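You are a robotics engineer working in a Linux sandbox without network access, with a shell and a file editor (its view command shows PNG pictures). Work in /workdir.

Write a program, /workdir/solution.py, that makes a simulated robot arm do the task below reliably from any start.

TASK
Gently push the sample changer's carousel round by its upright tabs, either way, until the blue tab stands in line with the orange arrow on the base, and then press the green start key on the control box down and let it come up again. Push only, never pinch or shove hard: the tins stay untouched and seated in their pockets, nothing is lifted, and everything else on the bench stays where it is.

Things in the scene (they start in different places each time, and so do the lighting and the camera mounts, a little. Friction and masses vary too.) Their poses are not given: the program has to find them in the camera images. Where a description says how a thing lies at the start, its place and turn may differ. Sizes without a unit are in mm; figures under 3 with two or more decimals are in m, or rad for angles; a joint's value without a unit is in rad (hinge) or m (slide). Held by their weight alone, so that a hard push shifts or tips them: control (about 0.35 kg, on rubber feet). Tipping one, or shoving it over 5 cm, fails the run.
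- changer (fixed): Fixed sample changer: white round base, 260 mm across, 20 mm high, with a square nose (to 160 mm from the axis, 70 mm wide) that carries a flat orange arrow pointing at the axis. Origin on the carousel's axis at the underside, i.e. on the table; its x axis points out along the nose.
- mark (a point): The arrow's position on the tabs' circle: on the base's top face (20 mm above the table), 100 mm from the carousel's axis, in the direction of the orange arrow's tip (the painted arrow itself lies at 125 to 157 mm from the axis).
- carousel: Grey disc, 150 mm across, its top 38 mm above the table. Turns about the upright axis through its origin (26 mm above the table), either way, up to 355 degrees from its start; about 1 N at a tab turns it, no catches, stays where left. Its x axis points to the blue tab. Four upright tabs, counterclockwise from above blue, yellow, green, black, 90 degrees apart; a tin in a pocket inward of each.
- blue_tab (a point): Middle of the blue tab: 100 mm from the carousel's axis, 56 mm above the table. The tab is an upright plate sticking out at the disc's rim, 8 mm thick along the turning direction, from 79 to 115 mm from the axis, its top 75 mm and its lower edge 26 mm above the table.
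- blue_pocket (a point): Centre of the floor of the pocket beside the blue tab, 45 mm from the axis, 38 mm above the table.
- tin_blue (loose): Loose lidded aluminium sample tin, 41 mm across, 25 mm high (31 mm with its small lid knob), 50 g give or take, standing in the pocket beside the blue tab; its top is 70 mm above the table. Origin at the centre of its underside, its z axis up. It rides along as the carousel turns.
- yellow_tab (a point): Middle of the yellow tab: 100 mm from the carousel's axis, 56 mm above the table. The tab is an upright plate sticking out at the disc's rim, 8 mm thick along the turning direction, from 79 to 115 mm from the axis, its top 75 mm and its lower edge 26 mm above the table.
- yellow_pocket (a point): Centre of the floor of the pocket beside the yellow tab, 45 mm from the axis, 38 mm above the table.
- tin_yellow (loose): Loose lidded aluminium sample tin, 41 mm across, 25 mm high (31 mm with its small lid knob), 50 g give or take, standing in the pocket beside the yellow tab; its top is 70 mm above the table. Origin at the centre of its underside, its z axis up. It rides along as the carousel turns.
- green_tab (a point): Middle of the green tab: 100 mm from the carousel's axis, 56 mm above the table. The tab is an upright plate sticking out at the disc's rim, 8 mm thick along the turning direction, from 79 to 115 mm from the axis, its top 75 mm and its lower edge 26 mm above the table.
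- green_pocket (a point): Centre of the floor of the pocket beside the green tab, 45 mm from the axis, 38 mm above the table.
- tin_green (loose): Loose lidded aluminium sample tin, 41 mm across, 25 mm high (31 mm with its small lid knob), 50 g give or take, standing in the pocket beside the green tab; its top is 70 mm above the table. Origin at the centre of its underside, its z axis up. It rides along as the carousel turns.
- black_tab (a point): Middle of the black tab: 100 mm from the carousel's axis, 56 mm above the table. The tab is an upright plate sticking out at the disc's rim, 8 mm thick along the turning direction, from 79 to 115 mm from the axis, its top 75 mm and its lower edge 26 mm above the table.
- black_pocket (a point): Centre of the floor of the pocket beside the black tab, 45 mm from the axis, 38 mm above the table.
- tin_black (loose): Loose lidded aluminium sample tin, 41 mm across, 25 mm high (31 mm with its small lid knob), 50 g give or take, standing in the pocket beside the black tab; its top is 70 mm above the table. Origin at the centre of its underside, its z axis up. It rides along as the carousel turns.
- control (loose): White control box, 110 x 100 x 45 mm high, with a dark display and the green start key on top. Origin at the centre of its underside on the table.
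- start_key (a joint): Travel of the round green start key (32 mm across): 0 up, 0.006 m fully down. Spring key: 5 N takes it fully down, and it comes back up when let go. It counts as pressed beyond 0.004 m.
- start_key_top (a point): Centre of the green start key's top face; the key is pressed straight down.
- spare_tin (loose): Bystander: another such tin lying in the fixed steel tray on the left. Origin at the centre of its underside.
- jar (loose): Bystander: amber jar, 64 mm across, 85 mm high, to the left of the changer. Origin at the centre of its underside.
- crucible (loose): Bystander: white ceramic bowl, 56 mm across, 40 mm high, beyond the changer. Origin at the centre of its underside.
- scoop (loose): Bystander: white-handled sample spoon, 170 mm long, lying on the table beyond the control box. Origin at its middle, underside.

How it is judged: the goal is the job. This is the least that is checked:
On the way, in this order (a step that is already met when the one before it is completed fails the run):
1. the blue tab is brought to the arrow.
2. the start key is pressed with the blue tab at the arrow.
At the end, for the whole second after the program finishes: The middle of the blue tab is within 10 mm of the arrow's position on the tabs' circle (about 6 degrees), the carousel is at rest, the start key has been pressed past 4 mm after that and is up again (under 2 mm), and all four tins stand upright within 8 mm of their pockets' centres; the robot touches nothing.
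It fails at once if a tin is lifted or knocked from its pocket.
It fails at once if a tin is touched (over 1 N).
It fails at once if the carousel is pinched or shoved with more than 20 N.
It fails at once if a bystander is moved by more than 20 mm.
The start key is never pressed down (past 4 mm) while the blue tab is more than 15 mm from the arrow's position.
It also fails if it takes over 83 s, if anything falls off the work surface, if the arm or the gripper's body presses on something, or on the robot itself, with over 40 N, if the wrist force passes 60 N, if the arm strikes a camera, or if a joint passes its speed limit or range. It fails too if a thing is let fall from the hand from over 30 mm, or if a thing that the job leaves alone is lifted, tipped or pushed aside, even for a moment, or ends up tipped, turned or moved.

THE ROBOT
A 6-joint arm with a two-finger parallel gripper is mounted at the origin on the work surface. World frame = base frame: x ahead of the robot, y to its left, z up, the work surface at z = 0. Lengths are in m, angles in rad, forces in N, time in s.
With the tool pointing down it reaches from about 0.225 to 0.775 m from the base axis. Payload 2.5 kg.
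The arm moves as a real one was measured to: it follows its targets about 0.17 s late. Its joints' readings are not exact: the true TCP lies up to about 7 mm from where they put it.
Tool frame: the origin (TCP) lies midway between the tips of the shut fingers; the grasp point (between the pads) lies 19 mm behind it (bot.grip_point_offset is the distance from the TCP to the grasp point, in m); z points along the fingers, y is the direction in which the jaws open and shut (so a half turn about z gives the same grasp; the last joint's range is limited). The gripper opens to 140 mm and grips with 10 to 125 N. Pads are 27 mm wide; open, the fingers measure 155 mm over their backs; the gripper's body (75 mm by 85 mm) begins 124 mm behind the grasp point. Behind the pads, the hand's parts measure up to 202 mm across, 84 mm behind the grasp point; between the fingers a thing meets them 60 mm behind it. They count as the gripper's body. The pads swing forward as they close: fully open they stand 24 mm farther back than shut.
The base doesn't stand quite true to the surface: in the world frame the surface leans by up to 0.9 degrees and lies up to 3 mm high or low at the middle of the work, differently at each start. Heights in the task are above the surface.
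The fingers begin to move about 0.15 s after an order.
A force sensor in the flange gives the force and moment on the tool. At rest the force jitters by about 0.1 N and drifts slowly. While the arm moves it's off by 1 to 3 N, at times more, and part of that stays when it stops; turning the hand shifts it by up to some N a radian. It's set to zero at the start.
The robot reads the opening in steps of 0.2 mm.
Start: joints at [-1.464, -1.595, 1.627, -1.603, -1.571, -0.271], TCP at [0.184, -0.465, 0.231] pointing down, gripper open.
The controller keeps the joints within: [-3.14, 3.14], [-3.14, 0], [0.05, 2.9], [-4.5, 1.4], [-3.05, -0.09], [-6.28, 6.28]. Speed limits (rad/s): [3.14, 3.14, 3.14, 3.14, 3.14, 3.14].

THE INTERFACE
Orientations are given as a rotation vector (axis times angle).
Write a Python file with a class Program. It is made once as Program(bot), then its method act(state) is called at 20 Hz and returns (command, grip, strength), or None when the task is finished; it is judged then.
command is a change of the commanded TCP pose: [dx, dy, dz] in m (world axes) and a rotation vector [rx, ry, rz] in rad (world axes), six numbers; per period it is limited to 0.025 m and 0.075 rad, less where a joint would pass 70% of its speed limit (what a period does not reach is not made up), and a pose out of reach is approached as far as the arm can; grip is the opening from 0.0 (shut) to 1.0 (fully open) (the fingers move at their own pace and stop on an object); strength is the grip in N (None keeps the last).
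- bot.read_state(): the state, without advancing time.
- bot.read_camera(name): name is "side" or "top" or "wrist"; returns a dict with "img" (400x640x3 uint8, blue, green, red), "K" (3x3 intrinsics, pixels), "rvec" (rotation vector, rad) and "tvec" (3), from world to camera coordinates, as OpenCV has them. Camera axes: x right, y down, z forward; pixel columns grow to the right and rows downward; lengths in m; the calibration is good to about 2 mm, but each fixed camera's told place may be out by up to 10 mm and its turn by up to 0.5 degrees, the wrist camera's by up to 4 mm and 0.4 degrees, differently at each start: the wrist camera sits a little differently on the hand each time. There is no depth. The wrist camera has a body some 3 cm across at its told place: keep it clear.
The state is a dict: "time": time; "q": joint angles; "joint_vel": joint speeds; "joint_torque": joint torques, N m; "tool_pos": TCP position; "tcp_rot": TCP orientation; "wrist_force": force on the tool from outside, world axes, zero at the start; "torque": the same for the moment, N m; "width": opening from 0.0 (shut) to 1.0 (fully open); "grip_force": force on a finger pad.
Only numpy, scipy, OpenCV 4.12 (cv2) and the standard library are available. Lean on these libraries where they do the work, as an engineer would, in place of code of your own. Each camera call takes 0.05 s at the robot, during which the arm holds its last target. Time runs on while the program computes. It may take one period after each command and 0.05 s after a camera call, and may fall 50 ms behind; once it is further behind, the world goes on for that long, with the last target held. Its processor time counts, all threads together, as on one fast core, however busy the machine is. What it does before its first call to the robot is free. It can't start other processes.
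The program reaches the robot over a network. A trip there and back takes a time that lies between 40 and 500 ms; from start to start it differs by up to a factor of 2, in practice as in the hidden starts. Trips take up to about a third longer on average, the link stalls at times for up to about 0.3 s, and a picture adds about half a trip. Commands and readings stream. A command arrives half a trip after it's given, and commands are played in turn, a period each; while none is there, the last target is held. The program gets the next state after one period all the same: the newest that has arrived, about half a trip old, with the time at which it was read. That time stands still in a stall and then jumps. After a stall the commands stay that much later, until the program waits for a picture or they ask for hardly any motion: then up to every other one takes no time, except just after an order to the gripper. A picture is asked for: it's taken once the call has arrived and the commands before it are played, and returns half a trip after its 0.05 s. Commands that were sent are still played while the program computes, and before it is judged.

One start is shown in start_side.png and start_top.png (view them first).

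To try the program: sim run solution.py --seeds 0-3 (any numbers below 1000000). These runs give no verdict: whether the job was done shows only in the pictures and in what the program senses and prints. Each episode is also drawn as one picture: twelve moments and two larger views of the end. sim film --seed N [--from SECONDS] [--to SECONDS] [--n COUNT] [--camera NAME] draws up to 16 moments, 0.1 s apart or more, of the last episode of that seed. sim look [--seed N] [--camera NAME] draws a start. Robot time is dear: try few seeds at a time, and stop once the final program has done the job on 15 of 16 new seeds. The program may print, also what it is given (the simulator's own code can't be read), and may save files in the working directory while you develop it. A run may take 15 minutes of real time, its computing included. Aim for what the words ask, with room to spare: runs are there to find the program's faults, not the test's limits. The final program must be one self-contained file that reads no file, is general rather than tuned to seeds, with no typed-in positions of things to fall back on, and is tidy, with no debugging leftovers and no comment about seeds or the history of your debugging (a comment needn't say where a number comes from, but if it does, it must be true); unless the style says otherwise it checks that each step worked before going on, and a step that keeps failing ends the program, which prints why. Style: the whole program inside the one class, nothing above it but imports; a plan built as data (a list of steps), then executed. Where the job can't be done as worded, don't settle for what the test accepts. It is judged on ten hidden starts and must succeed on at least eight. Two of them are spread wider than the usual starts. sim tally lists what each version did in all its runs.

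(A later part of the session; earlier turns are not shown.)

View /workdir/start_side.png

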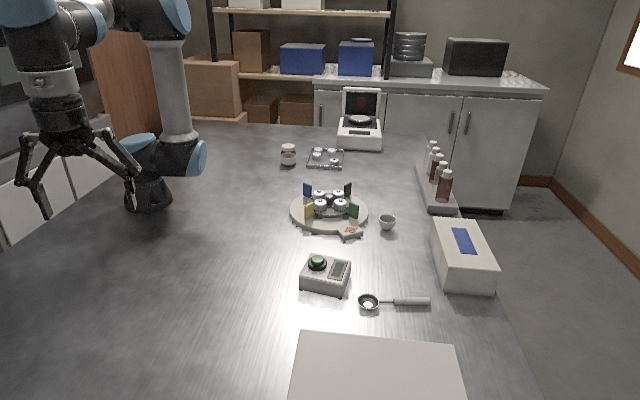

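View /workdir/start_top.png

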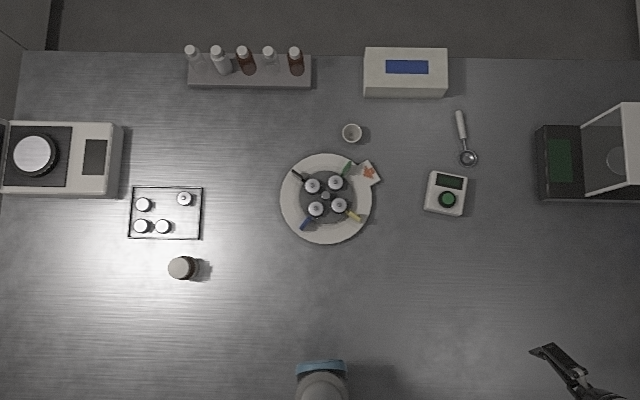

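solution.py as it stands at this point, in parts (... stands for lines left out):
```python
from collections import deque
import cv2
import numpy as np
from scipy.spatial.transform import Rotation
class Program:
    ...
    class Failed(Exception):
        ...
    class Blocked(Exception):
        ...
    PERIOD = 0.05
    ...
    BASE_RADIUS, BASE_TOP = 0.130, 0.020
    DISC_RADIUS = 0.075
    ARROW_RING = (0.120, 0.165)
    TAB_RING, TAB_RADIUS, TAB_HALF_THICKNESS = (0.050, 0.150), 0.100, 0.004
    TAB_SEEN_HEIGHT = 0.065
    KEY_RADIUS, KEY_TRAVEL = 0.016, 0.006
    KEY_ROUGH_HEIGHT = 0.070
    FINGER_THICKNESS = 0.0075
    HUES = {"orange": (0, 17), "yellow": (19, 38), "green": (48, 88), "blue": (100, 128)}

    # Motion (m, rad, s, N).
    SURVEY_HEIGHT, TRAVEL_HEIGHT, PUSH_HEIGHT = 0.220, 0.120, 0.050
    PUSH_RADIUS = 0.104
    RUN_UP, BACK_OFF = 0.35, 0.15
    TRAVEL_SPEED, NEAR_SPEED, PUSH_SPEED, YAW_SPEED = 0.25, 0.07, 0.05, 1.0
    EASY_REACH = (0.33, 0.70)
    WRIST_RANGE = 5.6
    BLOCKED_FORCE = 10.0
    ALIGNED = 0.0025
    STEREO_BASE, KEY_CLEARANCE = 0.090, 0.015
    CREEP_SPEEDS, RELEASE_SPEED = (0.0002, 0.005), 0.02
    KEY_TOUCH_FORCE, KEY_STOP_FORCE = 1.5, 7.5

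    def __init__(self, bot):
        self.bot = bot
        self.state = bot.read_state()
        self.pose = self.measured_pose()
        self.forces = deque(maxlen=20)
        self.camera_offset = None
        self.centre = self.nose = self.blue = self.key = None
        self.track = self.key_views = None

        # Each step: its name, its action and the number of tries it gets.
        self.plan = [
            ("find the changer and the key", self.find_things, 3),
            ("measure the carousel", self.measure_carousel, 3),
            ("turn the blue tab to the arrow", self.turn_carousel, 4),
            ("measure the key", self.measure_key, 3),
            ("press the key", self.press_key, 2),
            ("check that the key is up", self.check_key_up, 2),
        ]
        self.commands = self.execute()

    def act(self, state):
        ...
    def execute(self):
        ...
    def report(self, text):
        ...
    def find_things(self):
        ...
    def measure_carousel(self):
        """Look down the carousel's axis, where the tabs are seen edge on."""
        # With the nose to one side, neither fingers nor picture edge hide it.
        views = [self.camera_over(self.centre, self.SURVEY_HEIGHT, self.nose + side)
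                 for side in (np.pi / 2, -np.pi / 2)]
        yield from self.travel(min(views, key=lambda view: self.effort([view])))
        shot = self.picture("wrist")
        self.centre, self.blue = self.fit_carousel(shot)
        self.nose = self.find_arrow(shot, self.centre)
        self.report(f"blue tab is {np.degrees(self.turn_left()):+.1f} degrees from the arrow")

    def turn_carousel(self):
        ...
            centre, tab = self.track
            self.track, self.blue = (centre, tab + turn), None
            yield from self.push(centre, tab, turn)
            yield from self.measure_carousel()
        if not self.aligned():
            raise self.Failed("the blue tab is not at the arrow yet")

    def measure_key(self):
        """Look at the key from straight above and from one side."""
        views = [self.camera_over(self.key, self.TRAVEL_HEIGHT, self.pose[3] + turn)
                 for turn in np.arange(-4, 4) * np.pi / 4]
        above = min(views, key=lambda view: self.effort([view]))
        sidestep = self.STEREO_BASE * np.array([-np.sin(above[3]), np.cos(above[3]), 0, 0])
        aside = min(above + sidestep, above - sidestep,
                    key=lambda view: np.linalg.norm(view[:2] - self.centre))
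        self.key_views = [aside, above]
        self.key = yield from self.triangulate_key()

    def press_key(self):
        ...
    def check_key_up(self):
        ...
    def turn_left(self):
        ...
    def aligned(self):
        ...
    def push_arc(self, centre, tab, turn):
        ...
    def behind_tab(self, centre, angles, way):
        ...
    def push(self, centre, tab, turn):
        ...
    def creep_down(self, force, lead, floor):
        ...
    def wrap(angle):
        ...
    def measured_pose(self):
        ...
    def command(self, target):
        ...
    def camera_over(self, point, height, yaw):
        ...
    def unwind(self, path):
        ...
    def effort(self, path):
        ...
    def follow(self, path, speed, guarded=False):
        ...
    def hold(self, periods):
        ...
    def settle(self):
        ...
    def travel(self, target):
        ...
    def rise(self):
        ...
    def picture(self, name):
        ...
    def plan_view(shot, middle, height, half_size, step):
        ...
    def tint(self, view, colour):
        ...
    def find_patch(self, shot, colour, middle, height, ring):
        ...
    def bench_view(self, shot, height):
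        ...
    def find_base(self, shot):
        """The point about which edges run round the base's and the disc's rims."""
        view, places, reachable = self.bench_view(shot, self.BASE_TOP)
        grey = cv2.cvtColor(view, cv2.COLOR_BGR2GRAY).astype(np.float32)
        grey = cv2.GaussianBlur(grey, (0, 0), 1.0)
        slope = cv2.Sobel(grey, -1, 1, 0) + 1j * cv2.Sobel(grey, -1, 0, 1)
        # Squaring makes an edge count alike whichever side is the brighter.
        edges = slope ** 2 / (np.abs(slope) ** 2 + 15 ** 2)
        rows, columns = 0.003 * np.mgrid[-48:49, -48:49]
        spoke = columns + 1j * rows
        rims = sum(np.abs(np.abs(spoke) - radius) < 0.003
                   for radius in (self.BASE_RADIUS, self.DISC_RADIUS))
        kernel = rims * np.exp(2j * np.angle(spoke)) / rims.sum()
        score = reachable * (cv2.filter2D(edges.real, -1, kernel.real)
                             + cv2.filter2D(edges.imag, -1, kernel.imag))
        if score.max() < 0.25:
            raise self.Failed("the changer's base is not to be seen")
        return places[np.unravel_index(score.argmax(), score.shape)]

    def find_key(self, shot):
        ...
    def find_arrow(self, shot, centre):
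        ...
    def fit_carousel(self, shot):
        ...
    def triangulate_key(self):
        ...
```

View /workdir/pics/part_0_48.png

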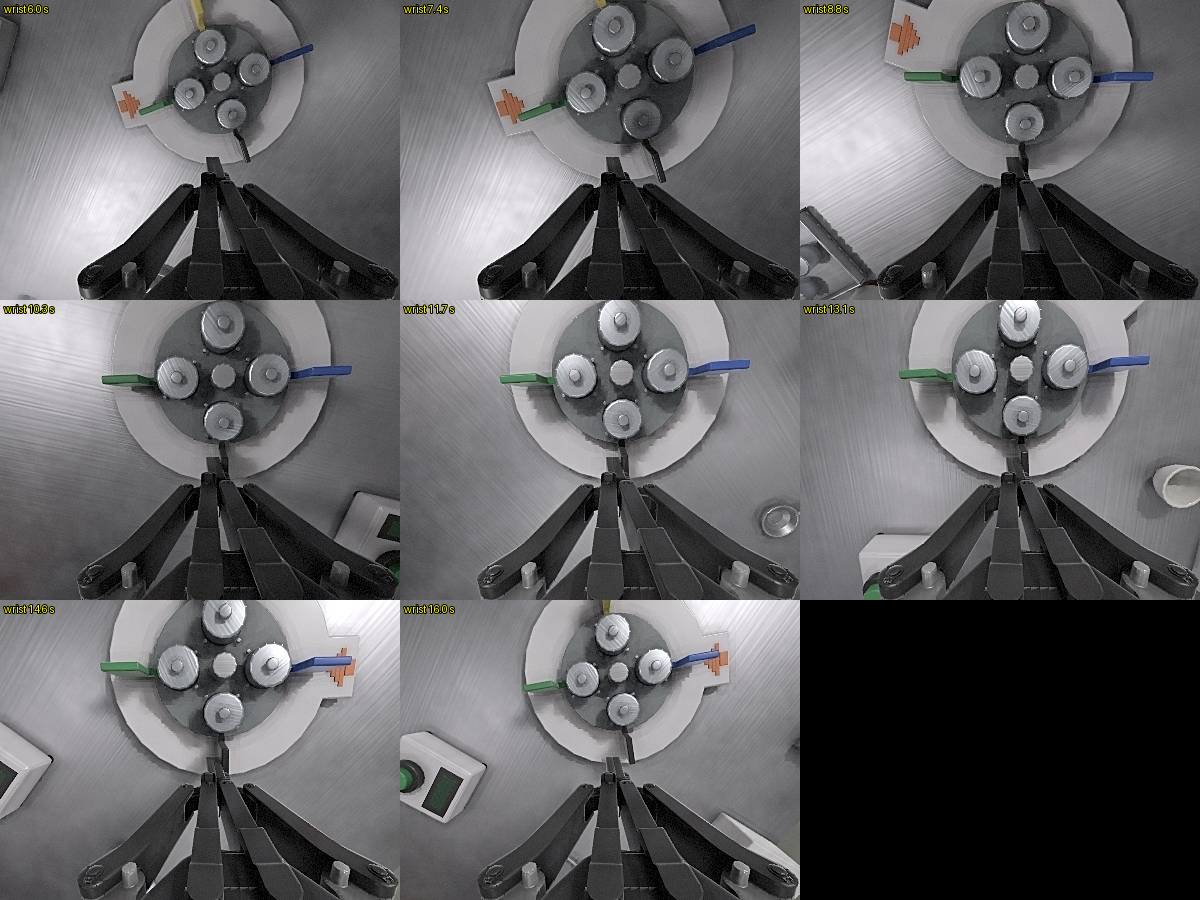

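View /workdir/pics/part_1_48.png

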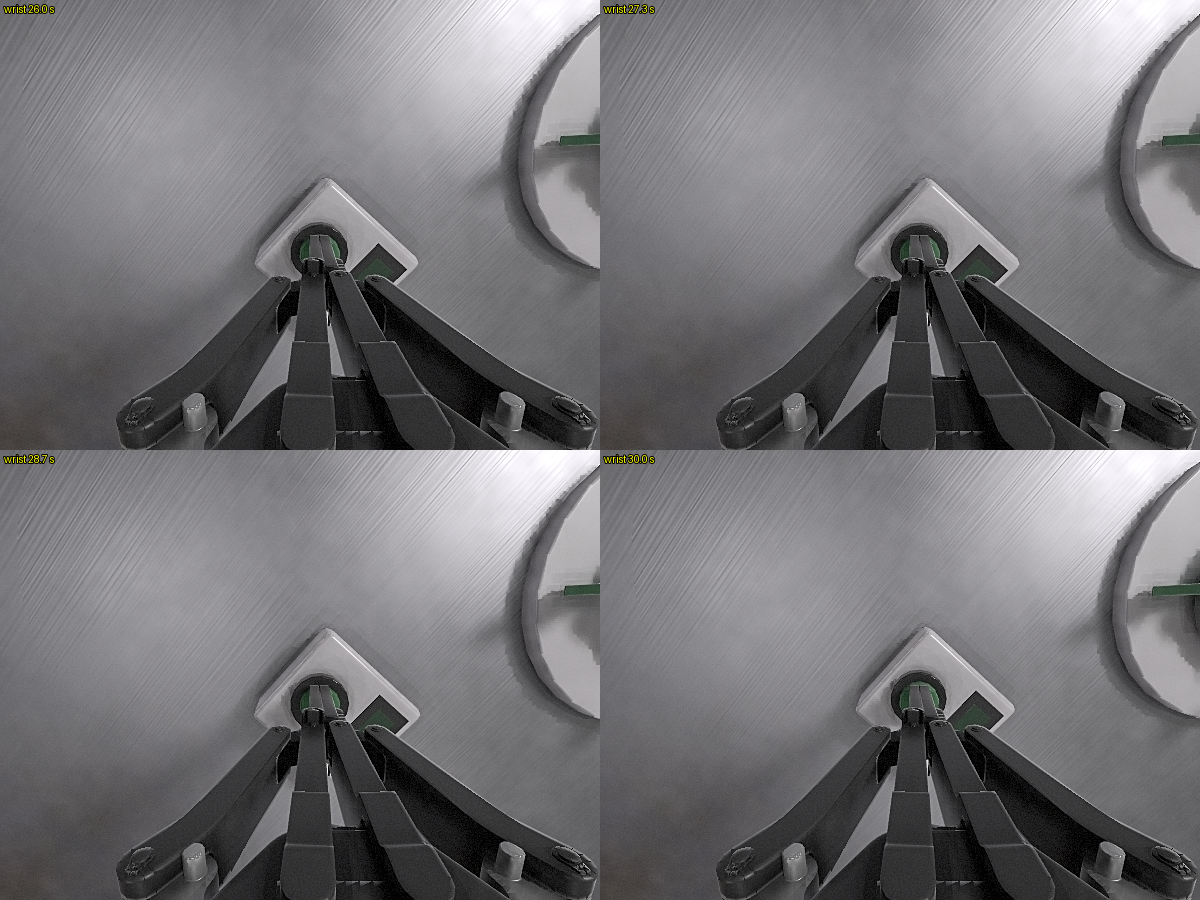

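```bash
cd /workdir; python3 - <<'E'
s=open('solution.py').read()
def between(a,b,new):
    global s
    i=s.index(a); j=s.index(b,i); s=s[:i]+new+s[j:]
between('        yield from self.travel(min(views, key=lambda view: self.effort([view])))\n        shot','    def measure_key','''        for view in sorted(views, key=lambda view: self.effort([view])):
            yield from self.travel(view)
            shot = self.picture("wrist")
            try:
                centre, blue = self.fit_carousel(shot)
                nose = self.find_arrow(shot, centre)
            except self.Failed as reason:
                self.report(f"poor view of the carousel: {reason}")
                continue
            self.centre, self.blue, self.nose = centre, blue, nose
            self.report(f"the blue tab is {np.degrees(self.turn_left()):+.1f} degrees from the arrow")
            return
        raise self.Failed("the carousel could not be made out from either side")

    def turn_carousel(self):
        """Push one tab round by the angle that is left, then measure again."""
        if self.blue is None:
            yield from self.measure_carousel()
        if self.aligned():
            return
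        turn = self.turn_left()
        if self.last_push is not None and abs(turn) < self.SMALL_TURN:
            # A correction carries on from the last push's own circle and angle,
            # so that the offsets of arm and camera drop out of it.
            centre, tab = self.last_push
        else:
            centre = self.centre
            tab = min(self.blue + np.arange(4) * np.pi / 2,
                      key=lambda angle: self.effort(self.push_arc(centre, angle, turn)))
        yield from self.push(centre, tab, turn)
        self.last_push, self.blue = (centre, tab + turn), None
        yield from self.measure_carousel()
        if not self.aligned():
            raise self.Failed("the blue tab is not at the arrow yet")

''')
for a,b in [("self.track = self.key_views","self.last_push = self.key_views"),("RUN_UP, BACK_OFF = 0.35, 0.15","RUN_UP, BACK_OFF, SMALL_TURN = 0.35, 0.15, 0.15"),
 ("0.220, 0.120","0.240, 0.120"),("0.090, 0.015","0.090, 0.018"),("self.measure_carousel, 3","self.measure_carousel, 2"),("score.max() < 0.25","score.max() < 0.4"),
 ("    HUES = {","\n    # Ranges of OpenCV's hue (0 to 179).\n    HUES = {")]:
    assert a in s,a; s=s.replace(a,b)
open('solution.py','w').write(s)
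E
cat solution.py; sim run solution.py --seeds 100-103
```

```text
from collections import deque

import cv2
import numpy as np
from scipy.spatial.transform import Rotation


class Program:
    """Turns the carousel's blue tab to the arrow, then presses the start key.

    The hand points straight down with its fingers shut, so a pose is
    (x, y, z, yaw), yaw being the heading of the tool's x axis: the side that
    carries the wrist camera. Steps are generators that yield one command per
    period and raise Program.Failed when their check does not hold.
    """

    class Failed(Exception):
        """A step did not work; it may be tried again."""

    class Blocked(Exception):
        """The hand met something that it should not have; no retry."""

    PERIOD = 0.05

    # Dimensions (m).
    BASE_RADIUS, BASE_TOP = 0.130, 0.020
    DISC_RADIUS = 0.075
    ARROW_RING = (0.120, 0.165)
    TAB_RING, TAB_RADIUS, TAB_HALF_THICKNESS = (0.050, 0.150), 0.100, 0.004
    TAB_SEEN_HEIGHT = 0.065
    KEY_RADIUS, KEY_TRAVEL = 0.016, 0.006
    KEY_ROUGH_HEIGHT = 0.070
    FINGER_THICKNESS = 0.0075

    # Ranges of OpenCV's hue (0 to 179).
    HUES = {"orange": (0, 17), "yellow": (19, 38), "green": (48, 88), "blue": (100, 128)}

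    # Motion (m, rad, s, N).
    SURVEY_HEIGHT, TRAVEL_HEIGHT, PUSH_HEIGHT = 0.240, 0.120, 0.050
    PUSH_RADIUS = 0.104
    RUN_UP, BACK_OFF, SMALL_TURN = 0.35, 0.15, 0.15
    TRAVEL_SPEED, NEAR_SPEED, PUSH_SPEED, YAW_SPEED = 0.25, 0.07, 0.05, 1.0
    EASY_REACH = (0.33, 0.70)
    WRIST_RANGE = 5.6
    BLOCKED_FORCE = 10.0
    ALIGNED = 0.0025
    STEREO_BASE, KEY_CLEARANCE = 0.090, 0.018
    CREEP_SPEEDS, RELEASE_SPEED = (0.0002, 0.005), 0.02
    KEY_TOUCH_FORCE, KEY_STOP_FORCE = 1.5, 7.5

    def __init__(self, bot):
        self.bot = bot
        self.state = bot.read_state()
        self.pose = self.measured_pose()
        self.forces = deque(maxlen=20)
        self.camera_offset = None
        self.centre = self.nose = self.blue = self.key = None
        self.last_push = self.key_views = None

        # Each step: its name, its action and the number of tries it gets.
        self.plan = [
            ("find the changer and the key", self.find_things, 3),
            ("measure the carousel", self.measure_carousel, 2),
            ("turn the blue tab to the arrow", self.turn_carousel, 4),
            ("measure the key", self.measure_key, 3),
            ("press the key", self.press_key, 2),
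            ("check that the key is up", self.check_key_up, 2),
        ]
        self.commands = self.execute()

    def act(self, state):
        self.state = state
        self.forces.append(np.array(state["wrist_force"]))
        command = next(self.commands, None)
        return None if command is None else (command, 0.0, 20.0)

    def execute(self):
        for name, action, tries in self.plan:
            for attempt in range(1, tries + 1):
                try:
                    yield from action()
                except (self.Failed, self.Blocked) as reason:
                    self.report(f"{name}, try {attempt}: {reason}")
                    yield from self.rise()
                    if attempt == tries or isinstance(reason, self.Blocked):
                        self.report(f"stopped, could not {name}: {reason}")
                        return
                else:
                    break
        self.report("done")

    def report(self, text):
        print(f"[{self.state['time']:5.1f} s] {text}")

    # ---------------------------------------------------------------- steps

    def find_things(self):
        """Get the rough places of axis, arrow and key from the top camera."""
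        yield from self.hold(1)
        wrist = self.picture("wrist")
        tool = Rotation.from_rotvec(self.state["tcp_rot"])
        self.camera_offset = tool.inv().apply(wrist["position"] - self.state["tool_pos"])

        top = self.picture("top")
        self.centre = self.find_base(top)
        self.nose = self.find_arrow(top, self.centre)
        self.key = np.append(self.find_key(top), self.KEY_ROUGH_HEIGHT)

    def measure_carousel(self):
        """Look down the carousel's axis, where the tabs are seen edge on."""
        # With the nose to one side, neither fingers nor picture edge hide it.
        views = [self.camera_over(self.centre, self.SURVEY_HEIGHT, self.nose + side)
                 for side in (np.pi / 2, -np.pi / 2)]
        for view in sorted(views, key=lambda view: self.effort([view])):
            yield from self.travel(view)
            shot = self.picture("wrist")
            try:
                centre, blue = self.fit_carousel(shot)
                nose = self.find_arrow(shot, centre)
            except self.Failed as reason:
                self.report(f"poor view of the carousel: {reason}")
                continue
            self.centre, self.blue, self.nose = centre, blue, nose
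            self.report(f"the blue tab is {np.degrees(self.turn_left()):+.1f} degrees from the arrow")
            return
        raise self.Failed("the carousel could not be made out from either side")

    def turn_carousel(self):
        """Push one tab round by the angle that is left, then measure again."""
        if self.blue is None:
            yield from self.measure_carousel()
        if self.aligned():
            return
        turn = self.turn_left()
        if self.last_push is not None and abs(turn) < self.SMALL_TURN:
            # A correction carries on from the last push's own circle and angle,
            # so that the offsets of arm and camera drop out of it.
            centre, tab = self.last_push
        else:
            centre = self.centre
            tab = min(self.blue + np.arange(4) * np.pi / 2,
                      key=lambda angle: self.effort(self.push_arc(centre, angle, turn)))
        yield from self.push(centre, tab, turn)
        self.last_push, self.blue = (centre, tab + turn), None
        yield from self.measure_carousel()
        if not self.aligned():
            raise self.Failed("the blue tab is not at the arrow yet")

    def measure_key(self):
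        """Look at the key from straight above and from one side."""
        views = [self.camera_over(self.key, self.TRAVEL_HEIGHT, self.pose[3] + turn)
                 for turn in np.arange(-4, 4) * np.pi / 4]
        above = min(views, key=lambda view: self.effort([view]))
        sidestep = self.STEREO_BASE * np.array([-np.sin(above[3]), np.cos(above[3]), 0, 0])
        aside = min(above + sidestep, above - sidestep,
                    key=lambda view: np.linalg.norm(view[:2] - self.centre))
        self.key_views = [aside, above]
        self.key = yield from self.triangulate_key()

    def press_key(self):
        """Feel for the key, press it to its stop and let it up again."""
        start = np.append(self.key + (0, 0, self.KEY_CLEARANCE), self.pose[3])
        yield from self.travel([*start[:2], self.TRAVEL_HEIGHT, start[3]])
        yield from self.follow([start], self.NEAR_SPEED, guarded=True)
        yield from self.settle()
        yield from self.hold(8)
        zero = np.mean(list(self.forces)[-5:], axis=0)[2]
        floor = self.key[2] - self.KEY_CLEARANCE - self.KEY_TRAVEL
        touch = yield from self.creep_down(zero + self.KEY_TOUCH_FORCE, 0.0025, floor)
        stop = yield from self.creep_down(zero + self.KEY_STOP_FORCE, 0.0008, floor)
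        yield from self.follow([start], self.RELEASE_SPEED)
        yield from self.rise()
        self.report(f"the key gave {1000 * (touch - stop):.1f} mm after it was first felt")
        if touch - stop < self.KEY_TRAVEL / 2:
            raise self.Failed("the fingers were stopped too early for a full press")

    def check_key_up(self):
        """Seen from the same places, the key must stand as high as before."""
        sunk = (self.key - (yield from self.triangulate_key()))[2]
        self.report(f"the key stands {-1000 * sunk:+.1f} mm from its former height")
        if sunk > self.KEY_TRAVEL / 3:
            raise self.Failed("the key has not come up again")

    # -------------------------------------------------------------- pushing

    def turn_left(self):
        return self.wrap(self.nose - self.blue)

    def aligned(self):
        return abs(self.turn_left()) * self.TAB_RADIUS < self.ALIGNED

    def push_arc(self, centre, tab, turn):
        """Poses that keep a finger's back flat to the tab, from a run-up to the end."""
        way = np.sign(turn)
        angles = np.linspace(tab - way * self.RUN_UP, tab + turn, 60)
        return self.behind_tab(centre, angles, way)

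    def behind_tab(self, centre, angles, way):
        gap = way * (self.FINGER_THICKNESS + self.TAB_HALF_THICKNESS)
        outward = np.column_stack([np.cos(angles), np.sin(angles)])
        forward = np.column_stack([-np.sin(angles), np.cos(angles)])
        places = centre + self.PUSH_RADIUS * outward - gap * forward
        return np.column_stack([places, np.full(len(angles), self.PUSH_HEIGHT), angles + np.pi])

    def push(self, centre, tab, turn):
        way = np.sign(turn)
        arc = self.unwind(self.push_arc(centre, tab, turn))
        back = self.behind_tab(centre, tab + turn - way * np.linspace(0, self.BACK_OFF, 4), way)
        back[:, 3] += arc[-1, 3] - back[0, 3]
        yield from self.travel([*arc[0, :2], self.TRAVEL_HEIGHT, arc[0, 3]])
        yield from self.follow(arc[:1], self.NEAR_SPEED, guarded=True)
        yield from self.follow(arc, self.PUSH_SPEED, guarded=True)
        yield from self.hold(6)
        yield from self.follow(back, self.PUSH_SPEED)
        yield from self.rise()

    def creep_down(self, force, lead, floor):
        """Go down until the upward force is reached; return the height there.

        The target stays within about `lead` of the last height that was read,
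        which bounds the overshoot however late the readings are. It never
        stops altogether, so the arm's own give cannot stall it.
        """
        slowest, fastest = self.PERIOD * np.array(self.CREEP_SPEEDS)
        while self.forces[-1][2] < force:
            if self.pose[2] < floor:
                raise self.Failed("the key was not felt where it was seen")
            drop = np.clip(self.pose[2] - (self.state["tool_pos"][2] - lead), slowest, fastest)
            yield self.command(self.pose - (0, 0, drop, 0))
        return self.state["tool_pos"][2]

    # --------------------------------------------------------------- motion

    @staticmethod
    def wrap(angle):
        return (angle + np.pi) % (2 * np.pi) - np.pi

    def measured_pose(self):
        x_axis = Rotation.from_rotvec(self.state["tcp_rot"]).apply([1, 0, 0])
        return np.append(self.state["tool_pos"], np.arctan2(x_axis[1], x_axis[0]))

    def command(self, target):
        dx, dy, dz, dyaw = target - self.pose
        self.pose = np.array(target, float)
        return np.array([dx, dy, dz, 0.0, 0.0, dyaw])

    def camera_over(self, point, height, yaw):
        """The pose that puts the wrist camera straight above a point."""
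        offset = Rotation.from_euler("xz", [np.pi, yaw]).apply(self.camera_offset)
        return np.array([*(point[:2] - offset[:2]), height, yaw])

    def unwind(self, path):
        """Shift a path's yaws by whole turns: the least that the last joint allows."""
        path = np.array(path, float)
        bearing = np.arctan2(path[:, 1], path[:, 0])
        nearest = self.pose[3] + self.wrap(path[0, 3] - self.pose[3]) - path[0, 3]
        for shift in nearest + 2 * np.pi * np.array([0, -1, 1]):
            if np.abs(bearing - path[:, 3] - shift).max() < self.WRIST_RANGE:
                break
        path[:, 3] += shift
        return path

    def effort(self, path):
        """Cost of a path: the turn of the hand to start it, plus awkward reach."""
        path = self.unwind(path)
        reach = np.hypot(path[:, 0], path[:, 1])
        awkward = np.abs(reach - np.clip(reach, *self.EASY_REACH)).max()
        return abs(path[0, 3] - self.pose[3]) + 100 * awkward

    def follow(self, path, speed, guarded=False):
        """Run through the poses at a mean speed, starting and ending smoothly."""
        path = np.vstack([self.pose, path])
        legs = np.diff(path, axis=0)
        times = np.maximum(np.linalg.norm(legs[:, :3], axis=1) / speed,
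                           np.abs(legs[:, 3]) / self.YAW_SPEED)
        times = np.append(0, np.cumsum(times))
        if times[-1] < 1e-6:
            return
        count = int(times[-1] / self.PERIOD) + 6
        ramp = np.minimum(np.arange(1, count + 1), np.arange(count, 0, -1))
        pace = np.minimum(ramp, 8)
        for moment in times[-1] * np.cumsum(pace) / pace.sum():
            # The sensor's zero wanders as the hand turns: judge the last second's change.
            jump = np.linalg.norm(self.forces[-1] - self.forces[0])
            if guarded and jump > self.BLOCKED_FORCE:
                raise self.Blocked(f"the hand met {jump:.0f} N of resistance")
            yield self.command(np.array([np.interp(moment, times, axis) for axis in path.T]))

    def hold(self, periods):
        for _ in range(periods):
            yield self.command(self.pose)

    def settle(self):
        """Wait until the arm reports that it is at its target."""
        for _ in range(60):
            miss = self.measured_pose() - self.pose
            miss[3] = self.wrap(miss[3])
            if np.linalg.norm(miss[:3]) < 0.0005 and abs(miss[3]) < 0.003:
                return
            yield from self.hold(1)
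        self.pose += miss
        raise self.Failed("the arm did not reach its target")

    def travel(self, target):
        yield from self.follow(self.unwind([target]), self.TRAVEL_SPEED)
        yield from self.settle()

    def rise(self):
        target = self.pose.copy()
        target[2] = max(target[2], self.TRAVEL_HEIGHT)
        yield from self.follow([target], 2 * self.NEAR_SPEED)

    # --------------------------------------------------------------- vision

    def picture(self, name):
        """A white-balanced picture, its projection matrix and the camera's place."""
        shot = self.bot.read_camera(name)
        rotation = Rotation.from_rotvec(np.ravel(shot["rvec"])).as_matrix()
        shift = np.ravel(shot["tvec"])
        grey = np.median(shot["img"][::4, ::4].reshape(-1, 3), axis=0)
        return {"image": cv2.transform(shot["img"], np.diag(grey.mean() / grey)),
                "projection": shot["K"] @ np.column_stack([rotation, shift]),
                "position": -rotation.T @ shift}

    @staticmethod
    def plan_view(shot, middle, height, half_size, step):
        """Resample a level square about `middle`; return it and its pixels' (x, y)."""
        count = 2 * round(half_size / step) + 1
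        corner = np.asarray(middle[:2]) - step * (count // 2)
        to_world = np.array([[0, step, corner[0]], [step, 0, corner[1]], [0, 0, height], [0, 0, 1]])
        view = cv2.warpPerspective(shot["image"], shot["projection"] @ to_world, (count, count),
                                   flags=cv2.INTER_LINEAR | cv2.WARP_INVERSE_MAP,
                                   borderMode=cv2.BORDER_REPLICATE)
        return view, corner + step * np.dstack(np.indices((count, count)))

    def tint(self, view, colour):
        """The chroma of the pixels that have this colour's hue, zero elsewhere."""
        hue, saturation, value = cv2.split(cv2.cvtColor(view, cv2.COLOR_BGR2HSV))
        low, high = self.HUES[colour]
        return ((hue >= low) & (hue <= high)) * saturation.astype(np.float32) * value / 255

    def find_patch(self, shot, colour, middle, height, ring):
        """Centroid and area of the strongest patch of a colour in a ring about `middle`."""
        step = 0.001
        view, places = self.plan_view(shot, middle, height, ring[1], step)
        radius = np.linalg.norm(places - middle[:2], axis=2)
        tint = self.tint(view, colour) * ((radius >= ring[0]) & (radius <= ring[1]))
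        smooth = cv2.GaussianBlur(tint, (0, 0), 2.5)
        peak = np.unravel_index(smooth.argmax(), smooth.shape)
        if smooth[peak] < 12:
            raise self.Failed(f"nothing {colour} is to be seen where it should be")
        _, labels = cv2.connectedComponents(np.uint8(smooth > 0.3 * smooth[peak]))
        patch = labels == labels[peak]
        weight = np.minimum(tint[patch] / np.median(tint[smooth > 0.8 * smooth[peak]]), 1)
        return np.average(places[patch], axis=0, weights=weight), weight.sum() * step ** 2

    def bench_view(self, shot, height):
        """Plan view of all that the arm reaches in front of it, at 3 mm a pixel."""
        view, places = self.plan_view(shot, (0.4, 0.0), height, 0.6, 0.003)
        reach = np.linalg.norm(places, axis=2)
        return view, places, (reach > 0.225) & (reach < 0.775) & (places[..., 0] > 0)

    def find_base(self, shot):
        """The point about which edges run round the base's and the disc's rims."""
        view, places, reachable = self.bench_view(shot, self.BASE_TOP)
        grey = cv2.cvtColor(view, cv2.COLOR_BGR2GRAY).astype(np.float32)
        grey = cv2.GaussianBlur(grey, (0, 0), 1.0)
        slope = cv2.Sobel(grey, -1, 1, 0) + 1j * cv2.Sobel(grey, -1, 0, 1)
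        # Squaring makes an edge count alike whichever side is the brighter.
        edges = slope ** 2 / (np.abs(slope) ** 2 + 15 ** 2)
        rows, columns = 0.003 * np.mgrid[-48:49, -48:49]
        spoke = columns + 1j * rows
        rims = sum(np.abs(np.abs(spoke) - radius) < 0.003
                   for radius in (self.BASE_RADIUS, self.DISC_RADIUS))
        kernel = rims * np.exp(2j * np.angle(spoke)) / rims.sum()
        score = reachable * (cv2.filter2D(edges.real, -1, kernel.real)
                             + cv2.filter2D(edges.imag, -1, kernel.imag))
        if score.max() < 0.4:
            raise self.Failed("the changer's base is not to be seen")
        return places[np.unravel_index(score.argmax(), score.shape)]

    def find_key(self, shot):
        """The key-sized green spot away from the changer with no green about it."""
        view, places, reachable = self.bench_view(shot, self.KEY_ROUGH_HEIGHT)
        green = cv2.GaussianBlur(self.tint(view, "green"), (0, 0), 2.0)
        radius = 0.003 * np.hypot(*np.mgrid[-10:11, -10:11])
        around = cv2.dilate(green, np.uint8(np.abs(radius - 1.5 * self.KEY_RADIUS) < 0.002))
        apart = np.linalg.norm(places - self.centre, axis=2) > self.BASE_RADIUS + 0.02
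        score = (green - around) * (reachable & apart)
        if score.max() < 8:
            raise self.Failed("the start key is not to be seen")
        return places[np.unravel_index(score.argmax(), score.shape)]

    def find_arrow(self, shot, centre):
        """The arrow's heading from the axis."""
        arrow, _ = self.find_patch(shot, "orange", centre, self.BASE_TOP, self.ARROW_RING)
        return np.arctan2(*(arrow - centre)[::-1])

    def fit_carousel(self, shot):
        """The axis and the blue tab's heading, from the three coloured tabs."""
        blue, yellow, green = (
            self.find_patch(shot, colour, self.centre, self.TAB_SEEN_HEIGHT, self.TAB_RING)[0]
            for colour in ("blue", "yellow", "green"))
        # Blue and green face each other across the axis; yellow is square to them.
        along = (blue - green) / np.linalg.norm(blue - green)
        centre = green + along * np.dot(yellow - green, along)
        radii = np.array([np.dot(blue - centre, along), np.dot(centre - green, along),
                          np.dot(yellow - centre, (-along[1], along[0]))])
        if np.abs(radii - self.TAB_RADIUS).max() > 0.015:
            raise self.Failed("the coloured patches do not lie as the tabs do")
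        return centre, np.arctan2(along[1], along[0])

    def triangulate_key(self):
        """Visit the two viewpoints and return the middle of the key's top."""
        projections, pixels = [], []
        for view in self.key_views:
            yield from self.travel(view)
            shot = self.picture("wrist")
            place, area = self.find_patch(shot, "green", self.key, self.key[2], (0, 0.05))
            if abs(np.sqrt(area / np.pi) / self.KEY_RADIUS - 1) > 0.25:
                raise self.Failed("the green patch is not of the key's size")
            pixel = shot["projection"] @ (*place, self.key[2], 1)
            projections.append(shot["projection"])
            pixels.append(pixel[:2] / pixel[2])
        point = cv2.triangulatePoints(*projections, *pixels).ravel()
        return point[:3] / point[3]
seed 100: ran (41.47 s)
  peaks (forces smoothed over 0.04 s; joint_speed as a share of its limit): {'wrist_N': 11.93, 'joint_speed': 0.37}
  printed:
    [  4.2 s] the blue tab is +74.7 degrees from the arrow
    [ 14.5 s] the blue tab is +1.7 degrees from the arrow
    [ 14.5 s] turn the blue tab to the arrow, try 1: the blue tab is not at the arrow yet
    [ 22.7 s] the blue tab is -0.1 degrees from the arrow
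    [ 37.2 s] the key gave 5.9 mm after it was first felt
    [ 39.9 s] the key stands -0.2 mm from its former height
    [ 39.9 s] done
seed 101: ran (35.78 s)
  peaks (forces smoothed over 0.04 s; joint_speed as a share of its limit): {'wrist_N': 10.86, 'joint_speed': 0.34}
  printed:
    [  4.8 s] the blue tab is +56.7 degrees from the arrow
    [ 14.6 s] the blue tab is +1.0 degrees from the arrow
    [ 31.3 s] the key gave 5.9 mm after it was first felt
    [ 34.1 s] the key stands +0.1 mm from its former height
    [ 34.1 s] done
seed 102: ran (42.68 s)
  peaks (forces smoothed over 0.04 s; joint_speed as a share of its limit): {'wrist_N': 11.78, 'joint_speed': 0.38}
  printed:
    [  3.9 s] the blue tab is +88.6 degrees from the arrow
    [ 15.1 s] the blue tab is -1.5 degrees from the arrow
    [ 15.1 s] turn the blue tab to the arrow, try 1: the blue tab is not at the arrow yet
    [ 24.2 s] the blue tab is +0.2 degrees from the arrow
    [ 37.9 s] the key gave 5.9 mm after it was first felt
    [ 41.0 s] the key stands -0.4 mm from its former height
    [ 41.0 s] done
seed 103: ran (41.9 s)
  peaks (forces smoothed over 0.04 s; joint_speed as a share of its limit): {'wrist_N': 8.41, 'joint_speed': 0.34}
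  printed:
    [  4.0 s] the blue tab is +138.1 degrees from the arrow
    [ 15.6 s] the blue tab is +2.0 degrees from the arrow
    [ 15.6 s] turn the blue tab to the arrow, try 1: the blue tab is not at the arrow yet
    [ 22.3 s] the blue tab is -0.2 degrees from the arrow
    [ 37.7 s] the key gave 5.9 mm after it was first felt
    [ 40.3 s] the key stands +0.1 mm from its former height
    [ 40.3 s] done
seed 100 drawn, picture: /workdir/pics/film_11_100.png
seed 101 drawn, picture: /workdir/pics/film_11_101.png
seed 102 drawn, picture: /workdir/pics/film_11_102.png
seed 103 drawn, picture: /workdir/pics/film_11_103.png
4 run
```

```bash
cd /workdir; sim run solution.py --seeds 104-109; sim run solution.py --seeds 110-115; sim tally; python3 - <<'E'
import cv2,glob,numpy as np
im=[]
for s in range(100,116):
    a=cv2.imread(sorted(glob.glob(f'pics/film_*_{s}.png'))[-1]); a=a[675:,600:][90:350,100:500].copy()
    cv2.putText(a,str(s),(5,20),0,.7,(0,255,255),2); im.append(a)
cv2.imwrite('m.png',np.vstack([np.hstack(im[i:i+4]) for i in range(0,16,4)]))
E
```

View /workdir/m.png

```text
seed 104: ran (34.88 s)
  peaks (forces smoothed over 0.04 s; joint_speed as a share of its limit): {'wrist_N': 11.44, 'joint_speed': 0.23}
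  printed:
    [  3.4 s] the blue tab is +141.6 degrees from the arrow
    [ 15.3 s] the blue tab is +1.4 degrees from the arrow
    [ 30.5 s] the key gave 5.7 mm after it was first felt
    [ 33.2 s] the key stands +0.1 mm from its former height
    [ 33.2 s] done
seed 105: ran (35.17 s)
  peaks (forces smoothed over 0.04 s; joint_speed as a share of its limit): {'wrist_N': 11.64, 'joint_speed': 0.34}
  printed:
    [  4.6 s] the blue tab is +122.3 degrees from the arrow
    [ 16.0 s] the blue tab is +0.0 degrees from the arrow
    [ 30.8 s] the key gave 6.1 mm after it was first felt
    [ 33.5 s] the key stands -0.2 mm from its former height
    [ 33.5 s] done
seed 106: ran (34.98 s)
  peaks (forces smoothed over 0.04 s; joint_speed as a share of its limit): {'wrist_N': 14.16, 'joint_speed': 0.34}
  printed:
    [  4.3 s] the blue tab is -100.9 degrees from the arrow
    [ 15.6 s] the blue tab is +1.1 degrees from the arrow
    [ 30.8 s] the key gave 5.9 mm after it was first felt
    [ 33.4 s] the key stands -0.3 mm from its former height
    [ 33.4 s] done
seed 107: ran (34.19 s)
  peaks (forces smoothed over 0.04 s; joint_speed as a share of its limit): {'wrist_N': 11.15, 'joint_speed': 0.36}
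  printed:
    [  3.9 s] the blue tab is +54.0 degrees from the arrow
    [ 13.7 s] the blue tab is -1.2 degrees from the arrow
    [ 29.3 s] the key gave 6.0 mm after it was first felt
    [ 32.4 s] the key stands -0.0 mm from its former height
    [ 32.4 s] done
seed 108: ran (44.29 s)
  peaks (forces smoothed over 0.04 s; joint_speed as a share of its limit): {'wrist_N': 9.9, 'joint_speed': 0.33}
  printed:
    [  4.3 s] the blue tab is +79.1 degrees from the arrow
    [ 15.0 s] the blue tab is +1.7 degrees from the arrow
    [ 15.0 s] turn the blue tab to the arrow, try 1: the blue tab is not at the arrow yet
    [ 23.6 s] the blue tab is -0.0 degrees from the arrow
    [ 39.5 s] the key gave 5.3 mm after it was first felt
    [ 42.5 s] the key stands -0.3 mm from its former height
    [ 42.5 s] done
seed 109: ran (44.9 s)
  peaks (forces smoothed over 0.04 s; joint_speed as a share of its limit): {'wrist_N': 8.66, 'joint_speed': 0.33}
  printed:
    [  4.3 s] the blue tab is +178.9 degrees from the arrow
    [ 17.6 s] the blue tab is +3.1 degrees from the arrow
    [ 17.6 s] turn the blue tab to the arrow, try 1: the blue tab is not at the arrow yet
    [ 24.4 s] the blue tab is -0.2 degrees from the arrow
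    [ 40.7 s] the key gave 6.0 mm after it was first felt
    [ 43.3 s] the key stands +0.0 mm from its former height
    [ 43.3 s] done
seed 104 drawn, picture: /workdir/pics/film_17_104.png
seed 105 drawn, picture: /workdir/pics/film_17_105.png
seed 106 drawn, picture: /workdir/pics/film_17_106.png
seed 107 drawn, picture: /workdir/pics/film_17_107.png
seed 108 drawn, picture: /workdir/pics/film_17_108.png
seed 109 drawn, picture: /workdir/pics/film_17_109.png
6 run
seed 110: ran (36.73 s)
  peaks (forces smoothed over 0.04 s; joint_speed as a share of its limit): {'wrist_N': 9.04, 'joint_speed': 0.32}
  printed:
    [  4.4 s] the blue tab is +128.1 degrees from the arrow
    [ 15.8 s] the blue tab is -0.4 degrees from the arrow
    [ 32.3 s] the key gave 5.5 mm after it was first felt
    [ 35.0 s] the key stands +0.1 mm from its former height
    [ 35.0 s] done
seed 111: ran (45.23 s)
  peaks (forces smoothed over 0.04 s; joint_speed as a share of its limit): {'wrist_N': 3.71, 'joint_speed': 0.41}
  printed:
    [  3.6 s] the blue tab is +130.9 degrees from the arrow
    [ 16.6 s] the blue tab is -1.7 degrees from the arrow
    [ 16.6 s] turn the blue tab to the arrow, try 1: the blue tab is not at the arrow yet
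    [ 25.9 s] the blue tab is +2.7 degrees from the arrow
    [ 25.9 s] turn the blue tab to the arrow, try 2: the blue tab is not at the arrow yet
    [ 34.3 s] the blue tab is -2.8 degrees from the arrow
    [ 34.3 s] turn the blue tab to the arrow, try 3: the blue tab is not at the arrow yet
    [ 43.6 s] the blue tab is +2.8 degrees from the arrow
    [ 43.6 s] turn the blue tab to the arrow, try 4: the blue tab is not at the arrow yet
    [ 43.6 s] stopped, could not turn the blue tab to the arrow: the blue tab is not at the arrow yet
seed 112: ran (35.66 s)
  peaks (forces smoothed over 0.04 s; joint_speed as a share of its limit): {'wrist_N': 10.68, 'joint_speed': 0.32}
  printed:
    [  4.2 s] the blue tab is -118.6 degrees from the arrow
    [ 15.7 s] the blue tab is +0.6 degrees from the arrow
    [ 31.0 s] the key gave 5.5 mm after it was first felt
    [ 34.0 s] the key stands -0.3 mm from its former height
    [ 34.0 s] done
seed 113: ran (47.13 s)
  peaks (forces smoothed over 0.04 s; joint_speed as a share of its limit): {'wrist_N': 2.93, 'joint_speed': 0.39}
  printed:
    [  3.6 s] the blue tab is -160.4 degrees from the arrow
    [ 18.1 s] the blue tab is +4.1 degrees from the arrow
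    [ 18.1 s] turn the blue tab to the arrow, try 1: the blue tab is not at the arrow yet
    [ 27.3 s] the blue tab is -2.7 degrees from the arrow
    [ 27.3 s] turn the blue tab to the arrow, try 2: the blue tab is not at the arrow yet
    [ 36.5 s] the blue tab is +2.7 degrees from the arrow
    [ 36.5 s] turn the blue tab to the arrow, try 3: the blue tab is not at the arrow yet
    [ 45.6 s] the blue tab is -2.8 degrees from the arrow
    [ 45.6 s] turn the blue tab to the arrow, try 4: the blue tab is not at the arrow yet
    [ 45.6 s] stopped, could not turn the blue tab to the arrow: the blue tab is not at the arrow yet
seed 114: ran (32.41 s)
  peaks (forces smoothed over 0.04 s; joint_speed as a share of its limit): {'wrist_N': 13.14, 'joint_speed': 0.35}
  printed:
    [  3.6 s] the blue tab is +68.7 degrees from the arrow
    [ 13.6 s] the blue tab is +0.0 degrees from the arrow
    [ 27.9 s] the key gave 6.1 mm after it was first felt
    [ 30.8 s] the key stands +0.1 mm from its former height
    [ 30.8 s] done
seed 115: ran (37.6 s)
  peaks (forces smoothed over 0.04 s; joint_speed as a share of its limit): {'wrist_N': 10.19, 'joint_speed': 0.37}
  printed:
    [  4.5 s] the blue tab is -163.4 degrees from the arrow
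    [ 19.1 s] the blue tab is +1.2 degrees from the arrow
    [ 33.2 s] the key gave 5.5 mm after it was first felt
    [ 36.0 s] the key stands -0.1 mm from its former height
    [ 36.0 s] done
seed 110 drawn, picture: /workdir/pics/film_23_110.png
seed 111 drawn, picture: /workdir/pics/film_23_111.png
seed 112 drawn, picture: /workdir/pics/film_23_112.png
seed 113 drawn, picture: /workdir/pics/film_23_113.png
seed 114 drawn, picture: /workdir/pics/film_23_114.png
seed 115 drawn, picture: /workdir/pics/film_23_115.png
6 run
version 1, probe.py: 1 runs, on seeds 1; peak wrist force 1 N, highest fall 0 mm, largest shift of a thing to be left alone 0 mm
version 2, dev.py: 2 runs, on seeds 1-2; peak wrist force 21 N, highest fall 0 mm, largest shift of a thing to be left alone 0 mm
version 3, dev.py: 4 runs, on seeds 3,13,39,48; peak wrist force 12 N, highest fall 0 mm, largest shift of a thing to be left alone 0 mm
version 4, solution.py as it stands: 16 runs, on seeds 100-115; peak wrist force 14 N, highest fall 0 mm, largest shift of a thing to be left alone 0 mm
```

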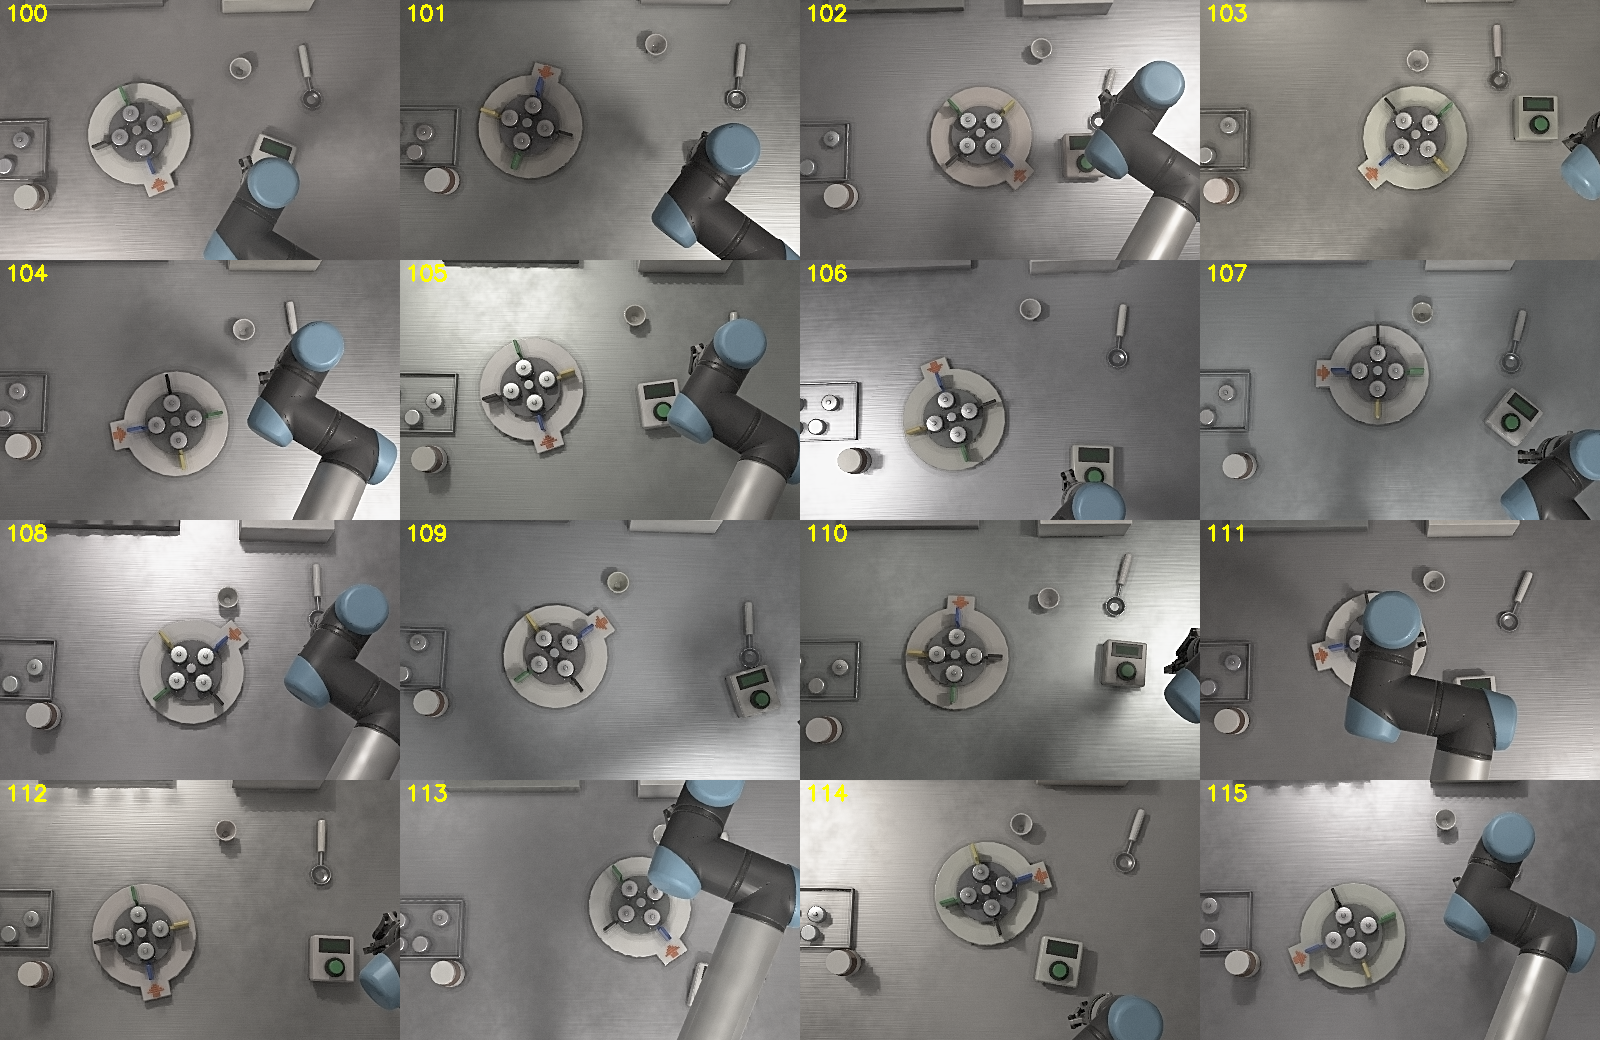

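```bash
cd /workdir; a=$(sim film --seed 111 --from 28 --to 34.5 --n 12 --camera wrist | awk '{print $2}'); cp $a a.png; rm data/run_*; cat solution.py tail.py > dev.py; sim run dev.py --seeds 113; python3 - <<'E'
import pickle,numpy as np,glob,cv2
d=pickle.load(open(glob.glob('data/run_*')[0],'rb'))
w=[cv2.resize(c['img'][10:230,200:440],None,fx=2,fy=2,interpolation=cv2.INTER_CUBIC) for n,c,s in d['pics'][2:]]
w+= [w[0]*0]*6
cv2.imwrite('m.png',np.vstack([np.hstack(w[:3]),np.hstack(w[3:6])]))
E
```

View /workdir/a.png

View /workdir/m.png

```text
seed 113: ran (47.13 s)
  peaks (forces smoothed over 0.04 s; joint_speed as a share of its limit): {'wrist_N': 2.93, 'joint_speed': 0.39}
  printed:
    [  3.6 s] the blue tab is -160.4 degrees from the arrow
    [ 18.1 s] the blue tab is +4.1 degrees from the arrow
    [ 18.1 s] turn the blue tab to the arrow, try 1: the blue tab is not at the arrow yet
    [ 27.3 s] the blue tab is -2.7 degrees from the arrow
    [ 27.3 s] turn the blue tab to the arrow, try 2: the blue tab is not at the arrow yet
    [ 36.5 s] the blue tab is +2.7 degrees from the arrow
    [ 36.5 s] turn the blue tab to the arrow, try 3: the blue tab is not at the arrow yet
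    [ 45.6 s] the blue tab is -2.8 degrees from the arrow
    [ 45.6 s] turn the blue tab to the arrow, try 4: the blue tab is not at the arrow yet
    [ 45.6 s] stopped, could not turn the blue tab to the arrow: the blue tab is not at the arrow yet
    /workdir/data/run_213528437.pkl key [ 0.394 -0.249  0.07 ] centre [ 0.62093349 -0.08041641]
seed 113 drawn, picture: /workdir/pics/film_24_113.png
1 run
```

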